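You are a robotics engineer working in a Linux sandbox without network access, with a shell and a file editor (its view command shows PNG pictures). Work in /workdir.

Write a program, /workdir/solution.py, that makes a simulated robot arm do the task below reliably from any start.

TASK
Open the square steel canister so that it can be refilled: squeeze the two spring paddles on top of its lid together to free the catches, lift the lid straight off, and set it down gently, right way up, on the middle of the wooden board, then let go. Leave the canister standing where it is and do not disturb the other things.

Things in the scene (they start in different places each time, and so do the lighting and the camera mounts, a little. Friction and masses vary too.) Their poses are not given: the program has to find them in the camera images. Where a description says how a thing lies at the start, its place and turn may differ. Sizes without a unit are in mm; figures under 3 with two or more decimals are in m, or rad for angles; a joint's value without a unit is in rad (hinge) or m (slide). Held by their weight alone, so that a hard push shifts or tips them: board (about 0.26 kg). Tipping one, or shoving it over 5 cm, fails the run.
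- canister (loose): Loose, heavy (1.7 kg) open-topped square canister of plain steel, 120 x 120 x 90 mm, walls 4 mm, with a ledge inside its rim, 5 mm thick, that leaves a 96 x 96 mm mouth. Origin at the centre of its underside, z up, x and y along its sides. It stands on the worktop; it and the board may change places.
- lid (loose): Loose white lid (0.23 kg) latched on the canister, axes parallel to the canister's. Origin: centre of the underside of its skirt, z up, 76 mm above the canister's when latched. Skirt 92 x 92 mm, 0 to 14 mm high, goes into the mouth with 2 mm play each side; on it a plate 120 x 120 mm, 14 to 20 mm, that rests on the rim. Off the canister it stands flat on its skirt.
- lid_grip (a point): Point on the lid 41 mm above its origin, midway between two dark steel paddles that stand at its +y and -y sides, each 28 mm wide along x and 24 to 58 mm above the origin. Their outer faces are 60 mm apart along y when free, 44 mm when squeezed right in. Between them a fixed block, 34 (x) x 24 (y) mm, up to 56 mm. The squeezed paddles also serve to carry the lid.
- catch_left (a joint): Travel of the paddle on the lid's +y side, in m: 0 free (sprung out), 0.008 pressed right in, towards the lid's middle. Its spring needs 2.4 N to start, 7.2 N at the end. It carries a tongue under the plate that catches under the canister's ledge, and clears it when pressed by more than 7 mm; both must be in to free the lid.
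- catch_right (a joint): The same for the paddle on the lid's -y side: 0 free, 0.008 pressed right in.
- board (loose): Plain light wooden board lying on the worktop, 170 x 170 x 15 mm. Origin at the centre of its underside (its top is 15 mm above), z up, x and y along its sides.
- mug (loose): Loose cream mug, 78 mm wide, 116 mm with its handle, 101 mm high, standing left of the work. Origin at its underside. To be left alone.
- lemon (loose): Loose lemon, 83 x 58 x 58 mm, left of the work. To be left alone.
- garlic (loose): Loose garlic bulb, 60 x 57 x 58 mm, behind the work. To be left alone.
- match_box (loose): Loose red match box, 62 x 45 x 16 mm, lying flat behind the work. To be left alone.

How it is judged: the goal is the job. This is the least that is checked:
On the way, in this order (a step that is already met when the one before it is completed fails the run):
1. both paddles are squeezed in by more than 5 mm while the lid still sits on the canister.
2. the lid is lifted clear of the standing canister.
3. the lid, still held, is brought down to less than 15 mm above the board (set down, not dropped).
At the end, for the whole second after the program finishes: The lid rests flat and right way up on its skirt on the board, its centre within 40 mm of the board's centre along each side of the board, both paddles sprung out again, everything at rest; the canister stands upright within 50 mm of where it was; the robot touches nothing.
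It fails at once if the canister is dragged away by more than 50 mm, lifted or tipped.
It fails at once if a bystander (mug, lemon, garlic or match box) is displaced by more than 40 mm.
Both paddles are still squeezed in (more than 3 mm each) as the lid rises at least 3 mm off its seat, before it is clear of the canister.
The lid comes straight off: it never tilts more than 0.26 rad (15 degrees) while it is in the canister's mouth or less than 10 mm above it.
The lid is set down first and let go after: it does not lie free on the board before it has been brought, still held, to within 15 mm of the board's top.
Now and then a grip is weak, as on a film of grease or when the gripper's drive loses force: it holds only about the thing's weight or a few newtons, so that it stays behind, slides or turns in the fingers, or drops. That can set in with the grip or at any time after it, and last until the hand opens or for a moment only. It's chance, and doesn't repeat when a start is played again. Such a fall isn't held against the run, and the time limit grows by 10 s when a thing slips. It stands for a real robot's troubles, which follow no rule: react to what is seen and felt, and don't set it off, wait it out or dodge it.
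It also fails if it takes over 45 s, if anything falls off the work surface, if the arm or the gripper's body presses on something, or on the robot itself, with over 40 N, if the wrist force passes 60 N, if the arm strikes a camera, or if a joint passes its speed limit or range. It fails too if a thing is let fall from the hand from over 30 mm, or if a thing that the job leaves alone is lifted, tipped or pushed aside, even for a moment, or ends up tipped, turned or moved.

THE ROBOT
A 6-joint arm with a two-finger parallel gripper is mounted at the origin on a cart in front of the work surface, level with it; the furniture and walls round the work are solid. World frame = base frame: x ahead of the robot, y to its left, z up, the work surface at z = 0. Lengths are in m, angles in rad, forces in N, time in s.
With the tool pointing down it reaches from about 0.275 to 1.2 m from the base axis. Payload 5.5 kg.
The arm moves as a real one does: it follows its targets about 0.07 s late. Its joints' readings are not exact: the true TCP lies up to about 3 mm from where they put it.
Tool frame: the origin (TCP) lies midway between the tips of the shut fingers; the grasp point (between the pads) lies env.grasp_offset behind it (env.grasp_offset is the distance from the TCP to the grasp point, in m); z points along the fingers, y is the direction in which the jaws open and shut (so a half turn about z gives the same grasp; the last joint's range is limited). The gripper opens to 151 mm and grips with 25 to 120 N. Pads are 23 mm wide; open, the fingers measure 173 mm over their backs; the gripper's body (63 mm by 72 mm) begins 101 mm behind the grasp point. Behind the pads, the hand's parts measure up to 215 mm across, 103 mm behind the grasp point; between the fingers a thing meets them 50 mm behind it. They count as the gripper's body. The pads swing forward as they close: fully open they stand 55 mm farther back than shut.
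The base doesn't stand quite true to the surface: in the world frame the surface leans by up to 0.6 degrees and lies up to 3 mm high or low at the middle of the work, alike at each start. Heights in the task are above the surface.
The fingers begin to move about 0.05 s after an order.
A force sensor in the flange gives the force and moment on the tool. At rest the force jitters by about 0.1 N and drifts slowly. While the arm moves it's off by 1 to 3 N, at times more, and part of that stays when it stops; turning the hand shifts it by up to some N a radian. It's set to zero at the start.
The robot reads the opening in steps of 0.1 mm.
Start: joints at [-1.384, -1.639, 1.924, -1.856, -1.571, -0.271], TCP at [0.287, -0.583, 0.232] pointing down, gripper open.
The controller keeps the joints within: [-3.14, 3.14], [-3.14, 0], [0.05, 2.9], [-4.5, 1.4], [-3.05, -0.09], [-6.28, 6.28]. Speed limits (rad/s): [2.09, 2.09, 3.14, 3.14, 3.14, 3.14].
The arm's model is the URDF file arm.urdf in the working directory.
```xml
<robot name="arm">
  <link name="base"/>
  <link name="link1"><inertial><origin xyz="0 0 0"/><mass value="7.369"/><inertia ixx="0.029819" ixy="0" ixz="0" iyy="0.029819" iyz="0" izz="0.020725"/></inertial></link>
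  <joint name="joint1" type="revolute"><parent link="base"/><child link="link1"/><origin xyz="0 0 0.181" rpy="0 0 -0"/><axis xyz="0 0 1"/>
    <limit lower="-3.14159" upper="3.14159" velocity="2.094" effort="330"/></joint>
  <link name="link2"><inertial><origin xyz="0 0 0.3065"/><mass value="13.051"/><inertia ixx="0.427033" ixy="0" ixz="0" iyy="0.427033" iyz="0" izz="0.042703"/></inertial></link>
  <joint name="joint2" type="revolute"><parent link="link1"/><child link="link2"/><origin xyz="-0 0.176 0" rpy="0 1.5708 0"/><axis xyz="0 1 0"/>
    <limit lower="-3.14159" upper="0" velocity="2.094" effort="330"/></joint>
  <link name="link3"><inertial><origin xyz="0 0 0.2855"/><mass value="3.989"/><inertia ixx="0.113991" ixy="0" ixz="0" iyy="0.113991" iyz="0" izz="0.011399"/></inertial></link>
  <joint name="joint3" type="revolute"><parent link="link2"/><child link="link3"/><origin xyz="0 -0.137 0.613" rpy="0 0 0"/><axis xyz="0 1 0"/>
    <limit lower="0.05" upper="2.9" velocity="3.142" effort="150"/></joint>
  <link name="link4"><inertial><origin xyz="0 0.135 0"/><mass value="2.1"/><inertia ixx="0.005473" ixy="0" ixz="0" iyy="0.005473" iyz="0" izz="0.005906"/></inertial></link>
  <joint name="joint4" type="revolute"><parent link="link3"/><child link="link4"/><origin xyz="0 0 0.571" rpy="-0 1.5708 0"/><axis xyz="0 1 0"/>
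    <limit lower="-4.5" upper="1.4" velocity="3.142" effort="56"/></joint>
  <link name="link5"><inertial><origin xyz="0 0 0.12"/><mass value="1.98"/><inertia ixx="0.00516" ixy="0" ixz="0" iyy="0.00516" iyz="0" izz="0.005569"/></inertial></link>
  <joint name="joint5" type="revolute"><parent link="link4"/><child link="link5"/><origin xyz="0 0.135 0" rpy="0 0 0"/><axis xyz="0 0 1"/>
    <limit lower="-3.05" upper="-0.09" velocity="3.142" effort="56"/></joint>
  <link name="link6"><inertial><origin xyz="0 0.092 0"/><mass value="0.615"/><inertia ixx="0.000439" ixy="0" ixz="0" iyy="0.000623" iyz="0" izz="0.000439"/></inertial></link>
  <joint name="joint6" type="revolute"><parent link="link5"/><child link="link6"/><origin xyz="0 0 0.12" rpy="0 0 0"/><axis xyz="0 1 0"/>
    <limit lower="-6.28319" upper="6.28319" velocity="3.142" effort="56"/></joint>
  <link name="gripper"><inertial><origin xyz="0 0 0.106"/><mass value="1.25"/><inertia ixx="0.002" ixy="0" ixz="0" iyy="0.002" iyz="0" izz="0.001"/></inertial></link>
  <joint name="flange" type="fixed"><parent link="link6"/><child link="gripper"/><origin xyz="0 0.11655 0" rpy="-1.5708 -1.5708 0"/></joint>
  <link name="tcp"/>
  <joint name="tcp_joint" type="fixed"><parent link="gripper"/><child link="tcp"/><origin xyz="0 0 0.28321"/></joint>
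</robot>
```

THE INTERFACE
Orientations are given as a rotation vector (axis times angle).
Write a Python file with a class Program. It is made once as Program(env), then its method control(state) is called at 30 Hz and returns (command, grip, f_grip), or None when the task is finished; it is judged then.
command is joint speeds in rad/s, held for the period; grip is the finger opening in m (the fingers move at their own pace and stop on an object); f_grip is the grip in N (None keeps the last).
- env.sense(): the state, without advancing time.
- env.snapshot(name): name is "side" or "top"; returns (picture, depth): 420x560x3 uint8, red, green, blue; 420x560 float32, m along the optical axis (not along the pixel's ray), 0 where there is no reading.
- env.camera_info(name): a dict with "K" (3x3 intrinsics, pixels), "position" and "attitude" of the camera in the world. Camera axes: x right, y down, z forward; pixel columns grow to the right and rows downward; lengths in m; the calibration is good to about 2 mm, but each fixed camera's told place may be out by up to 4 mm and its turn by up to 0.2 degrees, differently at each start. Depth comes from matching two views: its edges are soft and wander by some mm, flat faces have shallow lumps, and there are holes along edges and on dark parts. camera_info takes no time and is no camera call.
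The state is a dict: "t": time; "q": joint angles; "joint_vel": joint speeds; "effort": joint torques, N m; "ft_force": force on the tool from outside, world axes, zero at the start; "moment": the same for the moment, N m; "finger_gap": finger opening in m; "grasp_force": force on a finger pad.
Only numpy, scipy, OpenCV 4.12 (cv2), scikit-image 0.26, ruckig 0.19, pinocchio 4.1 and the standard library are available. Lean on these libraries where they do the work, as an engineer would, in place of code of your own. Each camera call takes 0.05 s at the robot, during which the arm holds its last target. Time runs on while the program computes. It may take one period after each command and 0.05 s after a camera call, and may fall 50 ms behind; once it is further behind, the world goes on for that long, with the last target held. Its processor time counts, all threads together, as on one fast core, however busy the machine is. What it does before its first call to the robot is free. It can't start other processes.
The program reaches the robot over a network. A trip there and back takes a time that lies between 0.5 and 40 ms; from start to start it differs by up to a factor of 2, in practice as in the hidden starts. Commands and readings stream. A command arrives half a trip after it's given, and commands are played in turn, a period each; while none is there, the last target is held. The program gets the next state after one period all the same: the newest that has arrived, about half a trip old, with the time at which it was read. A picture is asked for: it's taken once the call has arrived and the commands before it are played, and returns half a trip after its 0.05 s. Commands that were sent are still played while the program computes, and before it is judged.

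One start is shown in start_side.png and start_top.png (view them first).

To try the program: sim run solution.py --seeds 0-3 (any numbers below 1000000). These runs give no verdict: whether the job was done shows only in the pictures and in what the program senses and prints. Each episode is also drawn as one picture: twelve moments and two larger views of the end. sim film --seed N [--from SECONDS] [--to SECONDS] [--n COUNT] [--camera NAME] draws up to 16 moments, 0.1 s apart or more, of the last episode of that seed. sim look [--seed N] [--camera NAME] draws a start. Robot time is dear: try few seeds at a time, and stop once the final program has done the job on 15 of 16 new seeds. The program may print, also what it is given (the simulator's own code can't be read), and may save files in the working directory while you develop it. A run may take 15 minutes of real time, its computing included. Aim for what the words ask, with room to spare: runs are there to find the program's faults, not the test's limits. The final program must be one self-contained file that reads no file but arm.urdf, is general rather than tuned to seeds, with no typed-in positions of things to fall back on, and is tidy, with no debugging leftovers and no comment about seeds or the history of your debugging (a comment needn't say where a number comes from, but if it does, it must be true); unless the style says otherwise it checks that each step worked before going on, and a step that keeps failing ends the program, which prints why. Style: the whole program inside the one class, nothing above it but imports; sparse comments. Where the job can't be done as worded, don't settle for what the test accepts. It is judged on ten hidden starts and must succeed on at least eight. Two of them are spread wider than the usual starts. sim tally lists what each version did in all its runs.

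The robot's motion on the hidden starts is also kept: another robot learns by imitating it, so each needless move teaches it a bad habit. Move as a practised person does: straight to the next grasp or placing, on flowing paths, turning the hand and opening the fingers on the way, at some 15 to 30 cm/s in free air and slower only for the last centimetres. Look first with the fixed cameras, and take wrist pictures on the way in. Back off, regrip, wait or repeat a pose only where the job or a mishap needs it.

```bash
cd /workdir; ls -la; cat arm.urdf | head -50; sim --help; nproc
```

View /workdir/start_side.png

View /workdir/start_top.png

```text
total 680
drwxr-xr-x  3 agent agent   4096 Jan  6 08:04 .
drwxr-xr-x 23 root  root    4096 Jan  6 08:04 ..
-rw-r--r--  1 agent agent   2863 Jan  1  1970 arm.urdf
drwxr-xr-x  2 agent agent   4096 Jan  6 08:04 pics
-rw-r--r--  1 agent agent 326402 Jan  1  1970 start_side.png
-rw-r--r--  1 agent agent 349366 Jan  1  1970 start_top.png
<robot name="arm">
  <link name="base"/>
  <link name="link1"><inertial><origin xyz="0 0 0"/><mass value="7.369"/><inertia ixx="0.029819" ixy="0" ixz="0" iyy="0.029819" iyz="0" izz="0.020725"/></inertial></link>
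  <joint name="joint1" type="revolute"><parent link="base"/><child link="link1"/><origin xyz="0 0 0.181" rpy="0 0 -0"/><axis xyz="0 0 1"/>
    <limit lower="-3.14159" upper="3.14159" velocity="2.094" effort="330"/></joint>
  <link name="link2"><inertial><origin xyz="0 0 0.3065"/><mass value="13.051"/><inertia ixx="0.427033" ixy="0" ixz="0" iyy="0.427033" iyz="0" izz="0.042703"/></inertial></link>
  <joint name="joint2" type="revolute"><parent link="link1"/><child link="link2"/><origin xyz="-0 0.176 0" rpy="0 1.5708 0"/><axis xyz="0 1 0"/>
    <limit lower="-3.14159" upper="0" velocity="2.094" effort="330"/></joint>
  <link name="link3"><inertial><origin xyz="0 0 0.2855"/><mass value="3.989"/><inertia ixx="0.113991" ixy="0" ixz="0" iyy="0.113991" iyz="0" izz="0.011399"/></inertial></link>
  <joint name="joint3" type="revolute"><parent link="link2"/><child link="link3"/><origin xyz="0 -0.137 0.613" rpy="0 0 0"/><axis xyz="0 1 0"/>
    <limit lower="0.05" upper="2.9" velocity="3.142" effort="150"/></joint>
  <link name="link4"><inertial><origin xyz="0 0.135 0"/><mass value="2.1"/><inertia ixx="0.005473" ixy="0" ixz="0" iyy="0.005473" iyz="0" izz="0.005906"/></inertial></link>
  <joint name="joint4" type="revolute"><parent link="link3"/><child link="link4"/><origin xyz="0 0 0.571" rpy="-0 1.5708 0"/><axis xyz="0 1 0"/>
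    <limit lower="-4.5" upper="1.4" velocity="3.142" effort="56"/></joint>
  <link name="link5"><inertial><origin xyz="0 0 0.12"/><mass value="1.98"/><inertia ixx="0.00516" ixy="0" ixz="0" iyy="0.00516" iyz="0" izz="0.005569"/></inertial></link>
  <joint name="joint5" type="revolute"><parent link="link4"/><child link="link5"/><origin xyz="0 0.135 0" rpy="0 0 0"/><axis xyz="0 0 1"/>
    <limit lower="-3.05" upper="-0.09" velocity="3.142" effort="56"/></joint>
  <link name="link6"><inertial><origin xyz="0 0.092 0"/><mass value="0.615"/><inertia ixx="0.000439" ixy="0" ixz="0" iyy="0.000623" iyz="0" izz="0.000439"/></inertial></link>
  <joint name="joint6" type="revolute"><parent link="link5"/><child link="link6"/><origin xyz="0 0 0.12" rpy="0 0 0"/><axis xyz="0 1 0"/>
    <limit lower="-6.28319" upper="6.28319" velocity="3.142" effort="56"/></joint>
  <link name="gripper"><inertial><origin xyz="0 0 0.106"/><mass value="1.25"/><inertia ixx="0.002" ixy="0" ixz="0" iyy="0.002" iyz="0" izz="0.001"/></inertial></link>
  <joint name="flange" type="fixed"><parent link="link6"/><child link="gripper"/><origin xyz="0 0.11655 0" rpy="-1.5708 -1.5708 0"/></joint>
  <link name="tcp"/>
  <joint name="tcp_joint" type="fixed"><parent link="gripper"/><child link="tcp"/><origin xyz="0 0 0.28321"/></joint>
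</robot>usage: sim [-h] {run,look,film,tally} ...

positional arguments:
  {run,look,film,tally}

options:
  -h, --help            show this help message and exit
4
```

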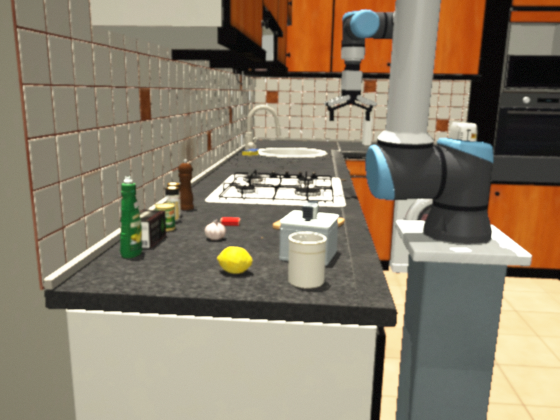

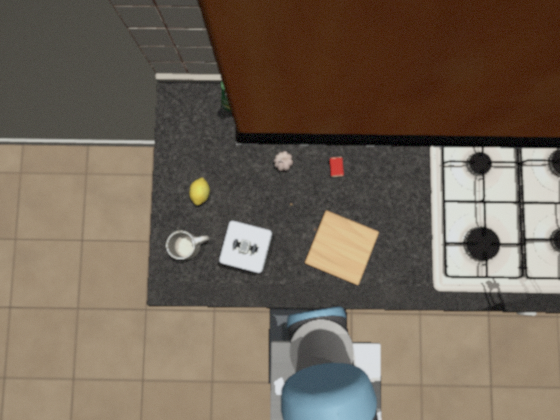

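```bash
cd /workdir; sim run -h; sim look -h; sim film -h; mkdir -p dev; cat > dev/grab.py <<'E'
import numpy as np, pickle, time, os
class Program:
    def __init__(s, env):
        s.env=env
        d={}
        print([a for a in dir(env) if not a.startswith('_')], env.grasp_offset)
        st=env.sense(); print(st)
        for n in ('top','side'):
            d[n]=[env.snapshot(n) for _ in range(3)]; d[n+'_info']=env.camera_info(n); print(d[n+'_info'])
        d['st']=st
        k=0
        while os.path.exists(f'/workdir/dev/g{k}.pkl'): k+=1
        pickle.dump(d,open(f'/workdir/dev/g{k}.pkl','wb')); print(k)
    def control(s,state): return None
E
sim run dev/grab.py --seeds 0-0; ls dev pics
```

```text
usage: sim run [-h] [--seeds SEEDS] [--film] program

positional arguments:
  program

options:
  -h, --help     show this help message and exit
  --seeds SEEDS
  --film
usage: sim look [-h] [--seed SEED] [--camera CAMERA]

options:
  -h, --help       show this help message and exit
  --seed SEED
  --camera CAMERA
usage: sim film [-h] [--seed SEED] [--from START] [--to STOP] [--n N]
                [--camera CAMERA]

options:
  -h, --help       show this help message and exit
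  --seed SEED
  --from START
  --to STOP
  --n N
  --camera CAMERA
seed 0: ran (1.62 s)
  peaks (forces smoothed over 0.04 s; joint_speed as a share of its limit): {'wrist_N': 0.04, 'joint_speed': 0.0}
  printed:
    ['Unreachable', 'camera_info', 'grasp_offset', 'sense', 'snapshot'] 0.018
    {'t': 0.0, 'q': array([-1.38400147, -1.63870055,  1.92420277, -1.85629941, -1.57079916,
           -0.27100374]), 'joint_vel': array([ 0.00170955, -0.00056221, -0.00246216, -0.00111946, -0.00211239,
           -0.00011932]), 'effort': array([ 2.85219802e-01, -4.08833239e+01, -4.71300934e+01, -4.56278486e+00,
            1.44598031e-02,  1.57725950e-02]), 'ft_force': array([0., 0., 0.]), 'moment': array([-4.15993141e-05, -5.85315640e-04,  3.54063518e-04]), 'grasp_force': 0.0, 'finger_gap': 0.15079199999999998}
    {'K': array([[471.10224649,   0.        , 274.86695729],
           [  0.        , 471.10224649, 208.18917758],
           [  0.        ,   0.        ,   1.        ]]), 'position': array([0.39660373, 0.16857971, 1.40483705]), 'attitude': array([-2.17684613,  2.16745181, -0.11329565])}
    {'K': array([[493.5960206 ,   0.        , 276.76180432],
           [  0.        , 493.5960206 , 208.74815957],
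           [  0.        ,   0.        ,   1.        ]]), 'position': array([0.39625479, 1.43773368, 0.36968826]), 'attitude': array([-0.09173269,  2.38777462, -1.94260822])}
    0
1 run
dev:
g0.pkl
grab.py

pics:
```

```bash
cd /workdir; sed -i 's/print(\[a.*//; s/; print(st)//; s/; print(d\[n+._info.\])//' dev/grab.py; for i in 1 2 3 4 5 6 7; do sim run dev/grab.py --seeds $i-$i | tail -2; done; ls pics; cat > dev/v.py <<'E'
import pickle,numpy as np,cv2
from scipy.spatial.transform import Rotation as R
def cloud(dep,info):
    K=info['K'];v,u=np.indices(dep.shape)
    P=np.stack([(u-K[0,2])/K[0,0]*dep,(v-K[1,2])/K[1,1]*dep,dep],-1)
    return R.from_rotvec(info['attitude']).apply(P.reshape(-1,3)).reshape(P.shape)+info['position']
if __name__=='__main__':
  ims=[];sd=[]
  for k in range(8):
    d=pickle.load(open(f'dev/g{k}.pkl','rb'))
    im,dep=d['top'][0];P=cloud(dep,d['top_info'])
    h=cv2.applyColorMap(np.clip((P[...,2]+.02)/.17*255,0,255).astype('u1'),cv2.COLORMAP_JET);h[dep==0]=0
    ims.append(np.hstack([im[100:340,120:460,::-1],h[100:340,120:460]]))
    sd.append(d['side'][0][0][120:340,100:440,::-1])
  cv2.imwrite('dev/a.png',np.vstack([np.hstack(ims[i:i+2]) for i in range(0,8,2)]))
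  cv2.imwrite('dev/b.png',np.vstack([np.hstack(sd[i:i+4]) for i in range(0,8,4)]))
E
python3 dev/v.py
```

View /workdir/dev/a.png

View /workdir/dev/b.png

```text
    1
1 run
    2
1 run
    3
1 run
    4
1 run
    5
1 run
    6
1 run
    7
1 run
```

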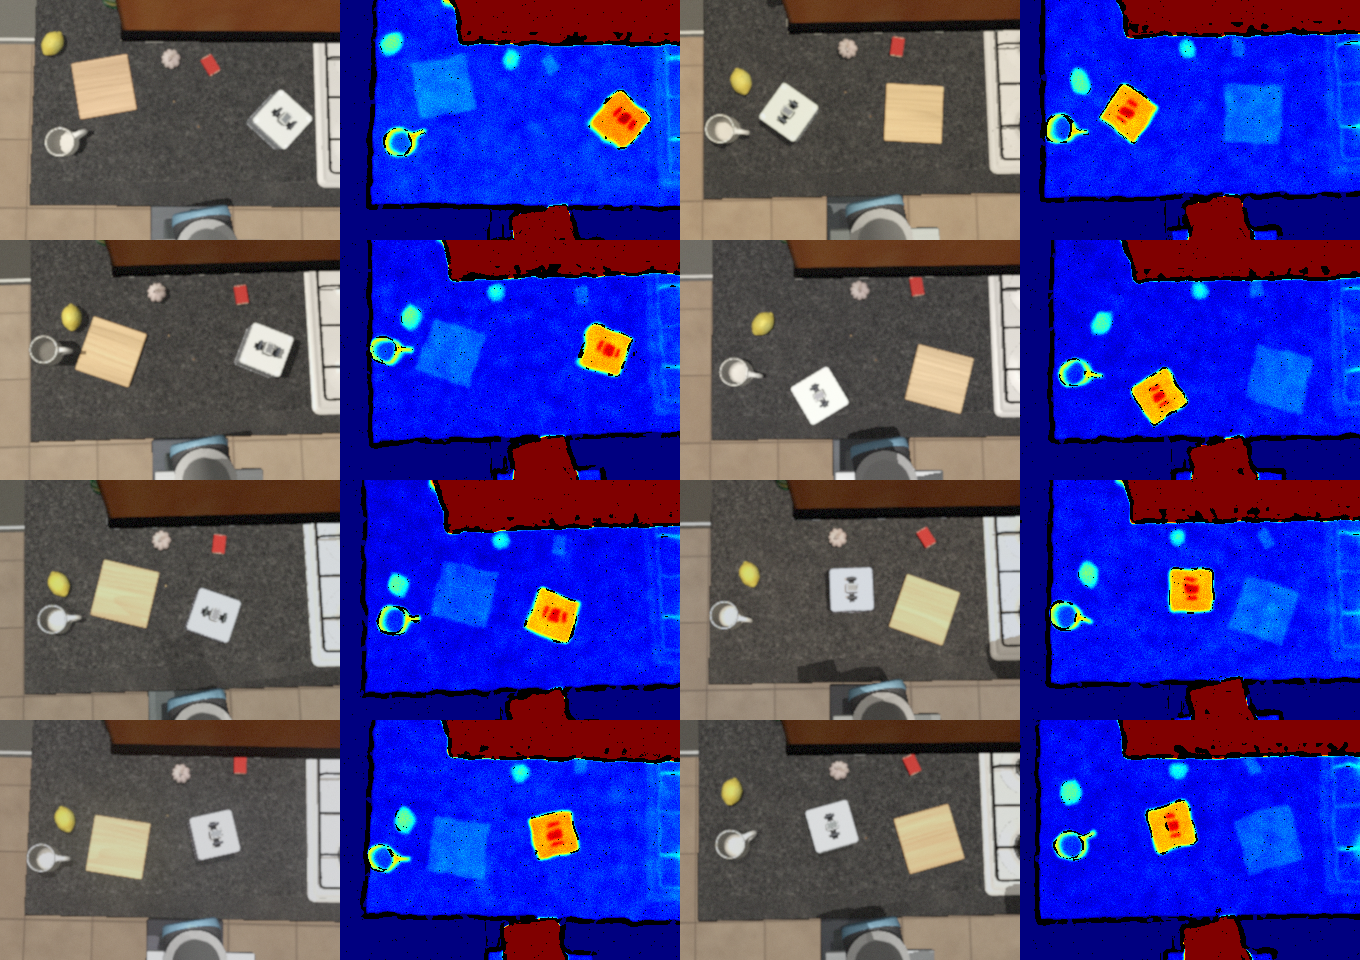

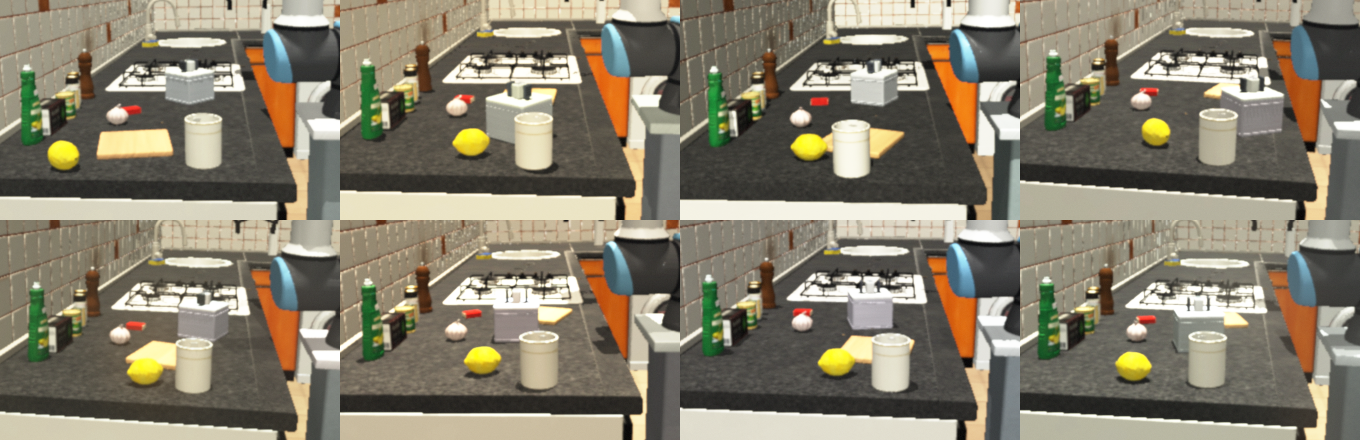

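```bash
cd /workdir; cat > dev/v2.py <<'E'
import sys;sys.path.insert(0,'dev')
from v import *
from scipy import ndimage as N
rows=[]
for k in range(8):
    d=pickle.load(open(f'dev/g{k}.pkl','rb'))
    im,dep=d['top'][0];P=cloud(dep,d['top_info'])
    m=(abs(P[...,2]-.11)<.035)&(P[...,0]>.2)&(P[...,0]<.7)&(abs(P[...,1])<.45)&(dep>0)
    m=N.binary_opening(N.binary_closing(m),iterations=5);l,n=N.label(m);i=np.argmax(np.bincount(l.ravel())[1:])+1
    v,u=map(int,N.center_of_mass(l==i));print(k,np.median(P[l==i],0),d['top_info']['position'],d['side_info']['position'], np.abs(d['top'][0][1]-d['top'][1][1])[l==i].mean())
    h=cv2.applyColorMap(np.clip((P[...,2]-.07)/.07*255,0,255).astype('u1'),cv2.COLORMAP_JET);h[dep==0]=0
    rows.append(np.vstack([cv2.resize(a[v-35:v+35,u-35:u+35],None,fx=5,fy=5,interpolation=cv2.INTER_NEAREST) for a in (im[...,::-1],h)]))
cv2.imwrite('dev/a.png',np.vstack([np.hstack(rows[:4]),np.hstack(rows[4:])]))
import matplotlib;matplotlib.use('Agg');import matplotlib.pyplot as plt
f,a=plt.subplots(1,2,figsize=(16,8))
for n in('top','side'):
    im,dep=d[n][0];P=cloud(dep,d[n+'_info'])[dep>0];c=im[dep>0]/255
    m=(abs(P[:,1])<1.1)&(P[:,2]>-.1)
    a[0].scatter(P[m,0],P[m,2],c=c[m]*.8,s=1);m&=P[:,2]>.2;a[1].scatter(P[m,1],P[m,0],c=P[m,2],s=1,vmin=.2,vmax=1.2)
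for x in a:x.grid();x.set_aspect(1)
plt.savefig('dev/b.png')
E
python3 dev/v2.py
```

View /workdir/dev/a.png

View /workdir/dev/b.png

```text
0 [ 0.49526622 -0.18126265  0.10422889] [0.39660373 0.16857971 1.40483705] [0.39625479 1.43773368 0.36968826] 0.017463421
1 [0.48796373 0.27037104 0.09923561] [0.39884095 0.15712676 1.40196084] [0.41388106 1.44299187 0.39256057] 0.03114999
2 [ 0.49706683 -0.15659788  0.09836145] [0.38347572 0.15062696 1.42867918] [0.4183839  1.43669363 0.38729037] 0.025547192
3 [0.37742254 0.19817629 0.09804792] [0.39893832 0.15006431 1.42395207] [0.39597459 1.43333464 0.3837437 ] 0.05782639
4 [ 0.45064006 -0.01518306  0.09760668] [0.40060987 0.15561738 1.39942884] [0.4029929  1.44495222 0.39310923] 0.020999417
5 [0.51077637 0.10301395 0.09943866] [0.37452899 0.15623976 1.42896173] [0.42587085 1.43295489 0.37730434] 0.019409418
6 [ 0.49200253 -0.02253595  0.10228684] [0.38319113 0.13701551 1.42844075] [0.40002194 1.43085425 0.39233412] 0.036687344
7 [0.50924011 0.13785999 0.09808874] [0.40064714 0.16709961 1.39813073] [0.39851383 1.41758603 0.36276699] 0.020067792
Traceback (most recent call last):
  File "/workdir/dev/v2.py", line 14, in <module>
    import matplotlib;matplotlib.use('Agg');import matplotlib.pyplot as plt
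    ^^^^^^^^^^^^^^^^^
ModuleNotFoundError: No module named 'matplotlib'
```

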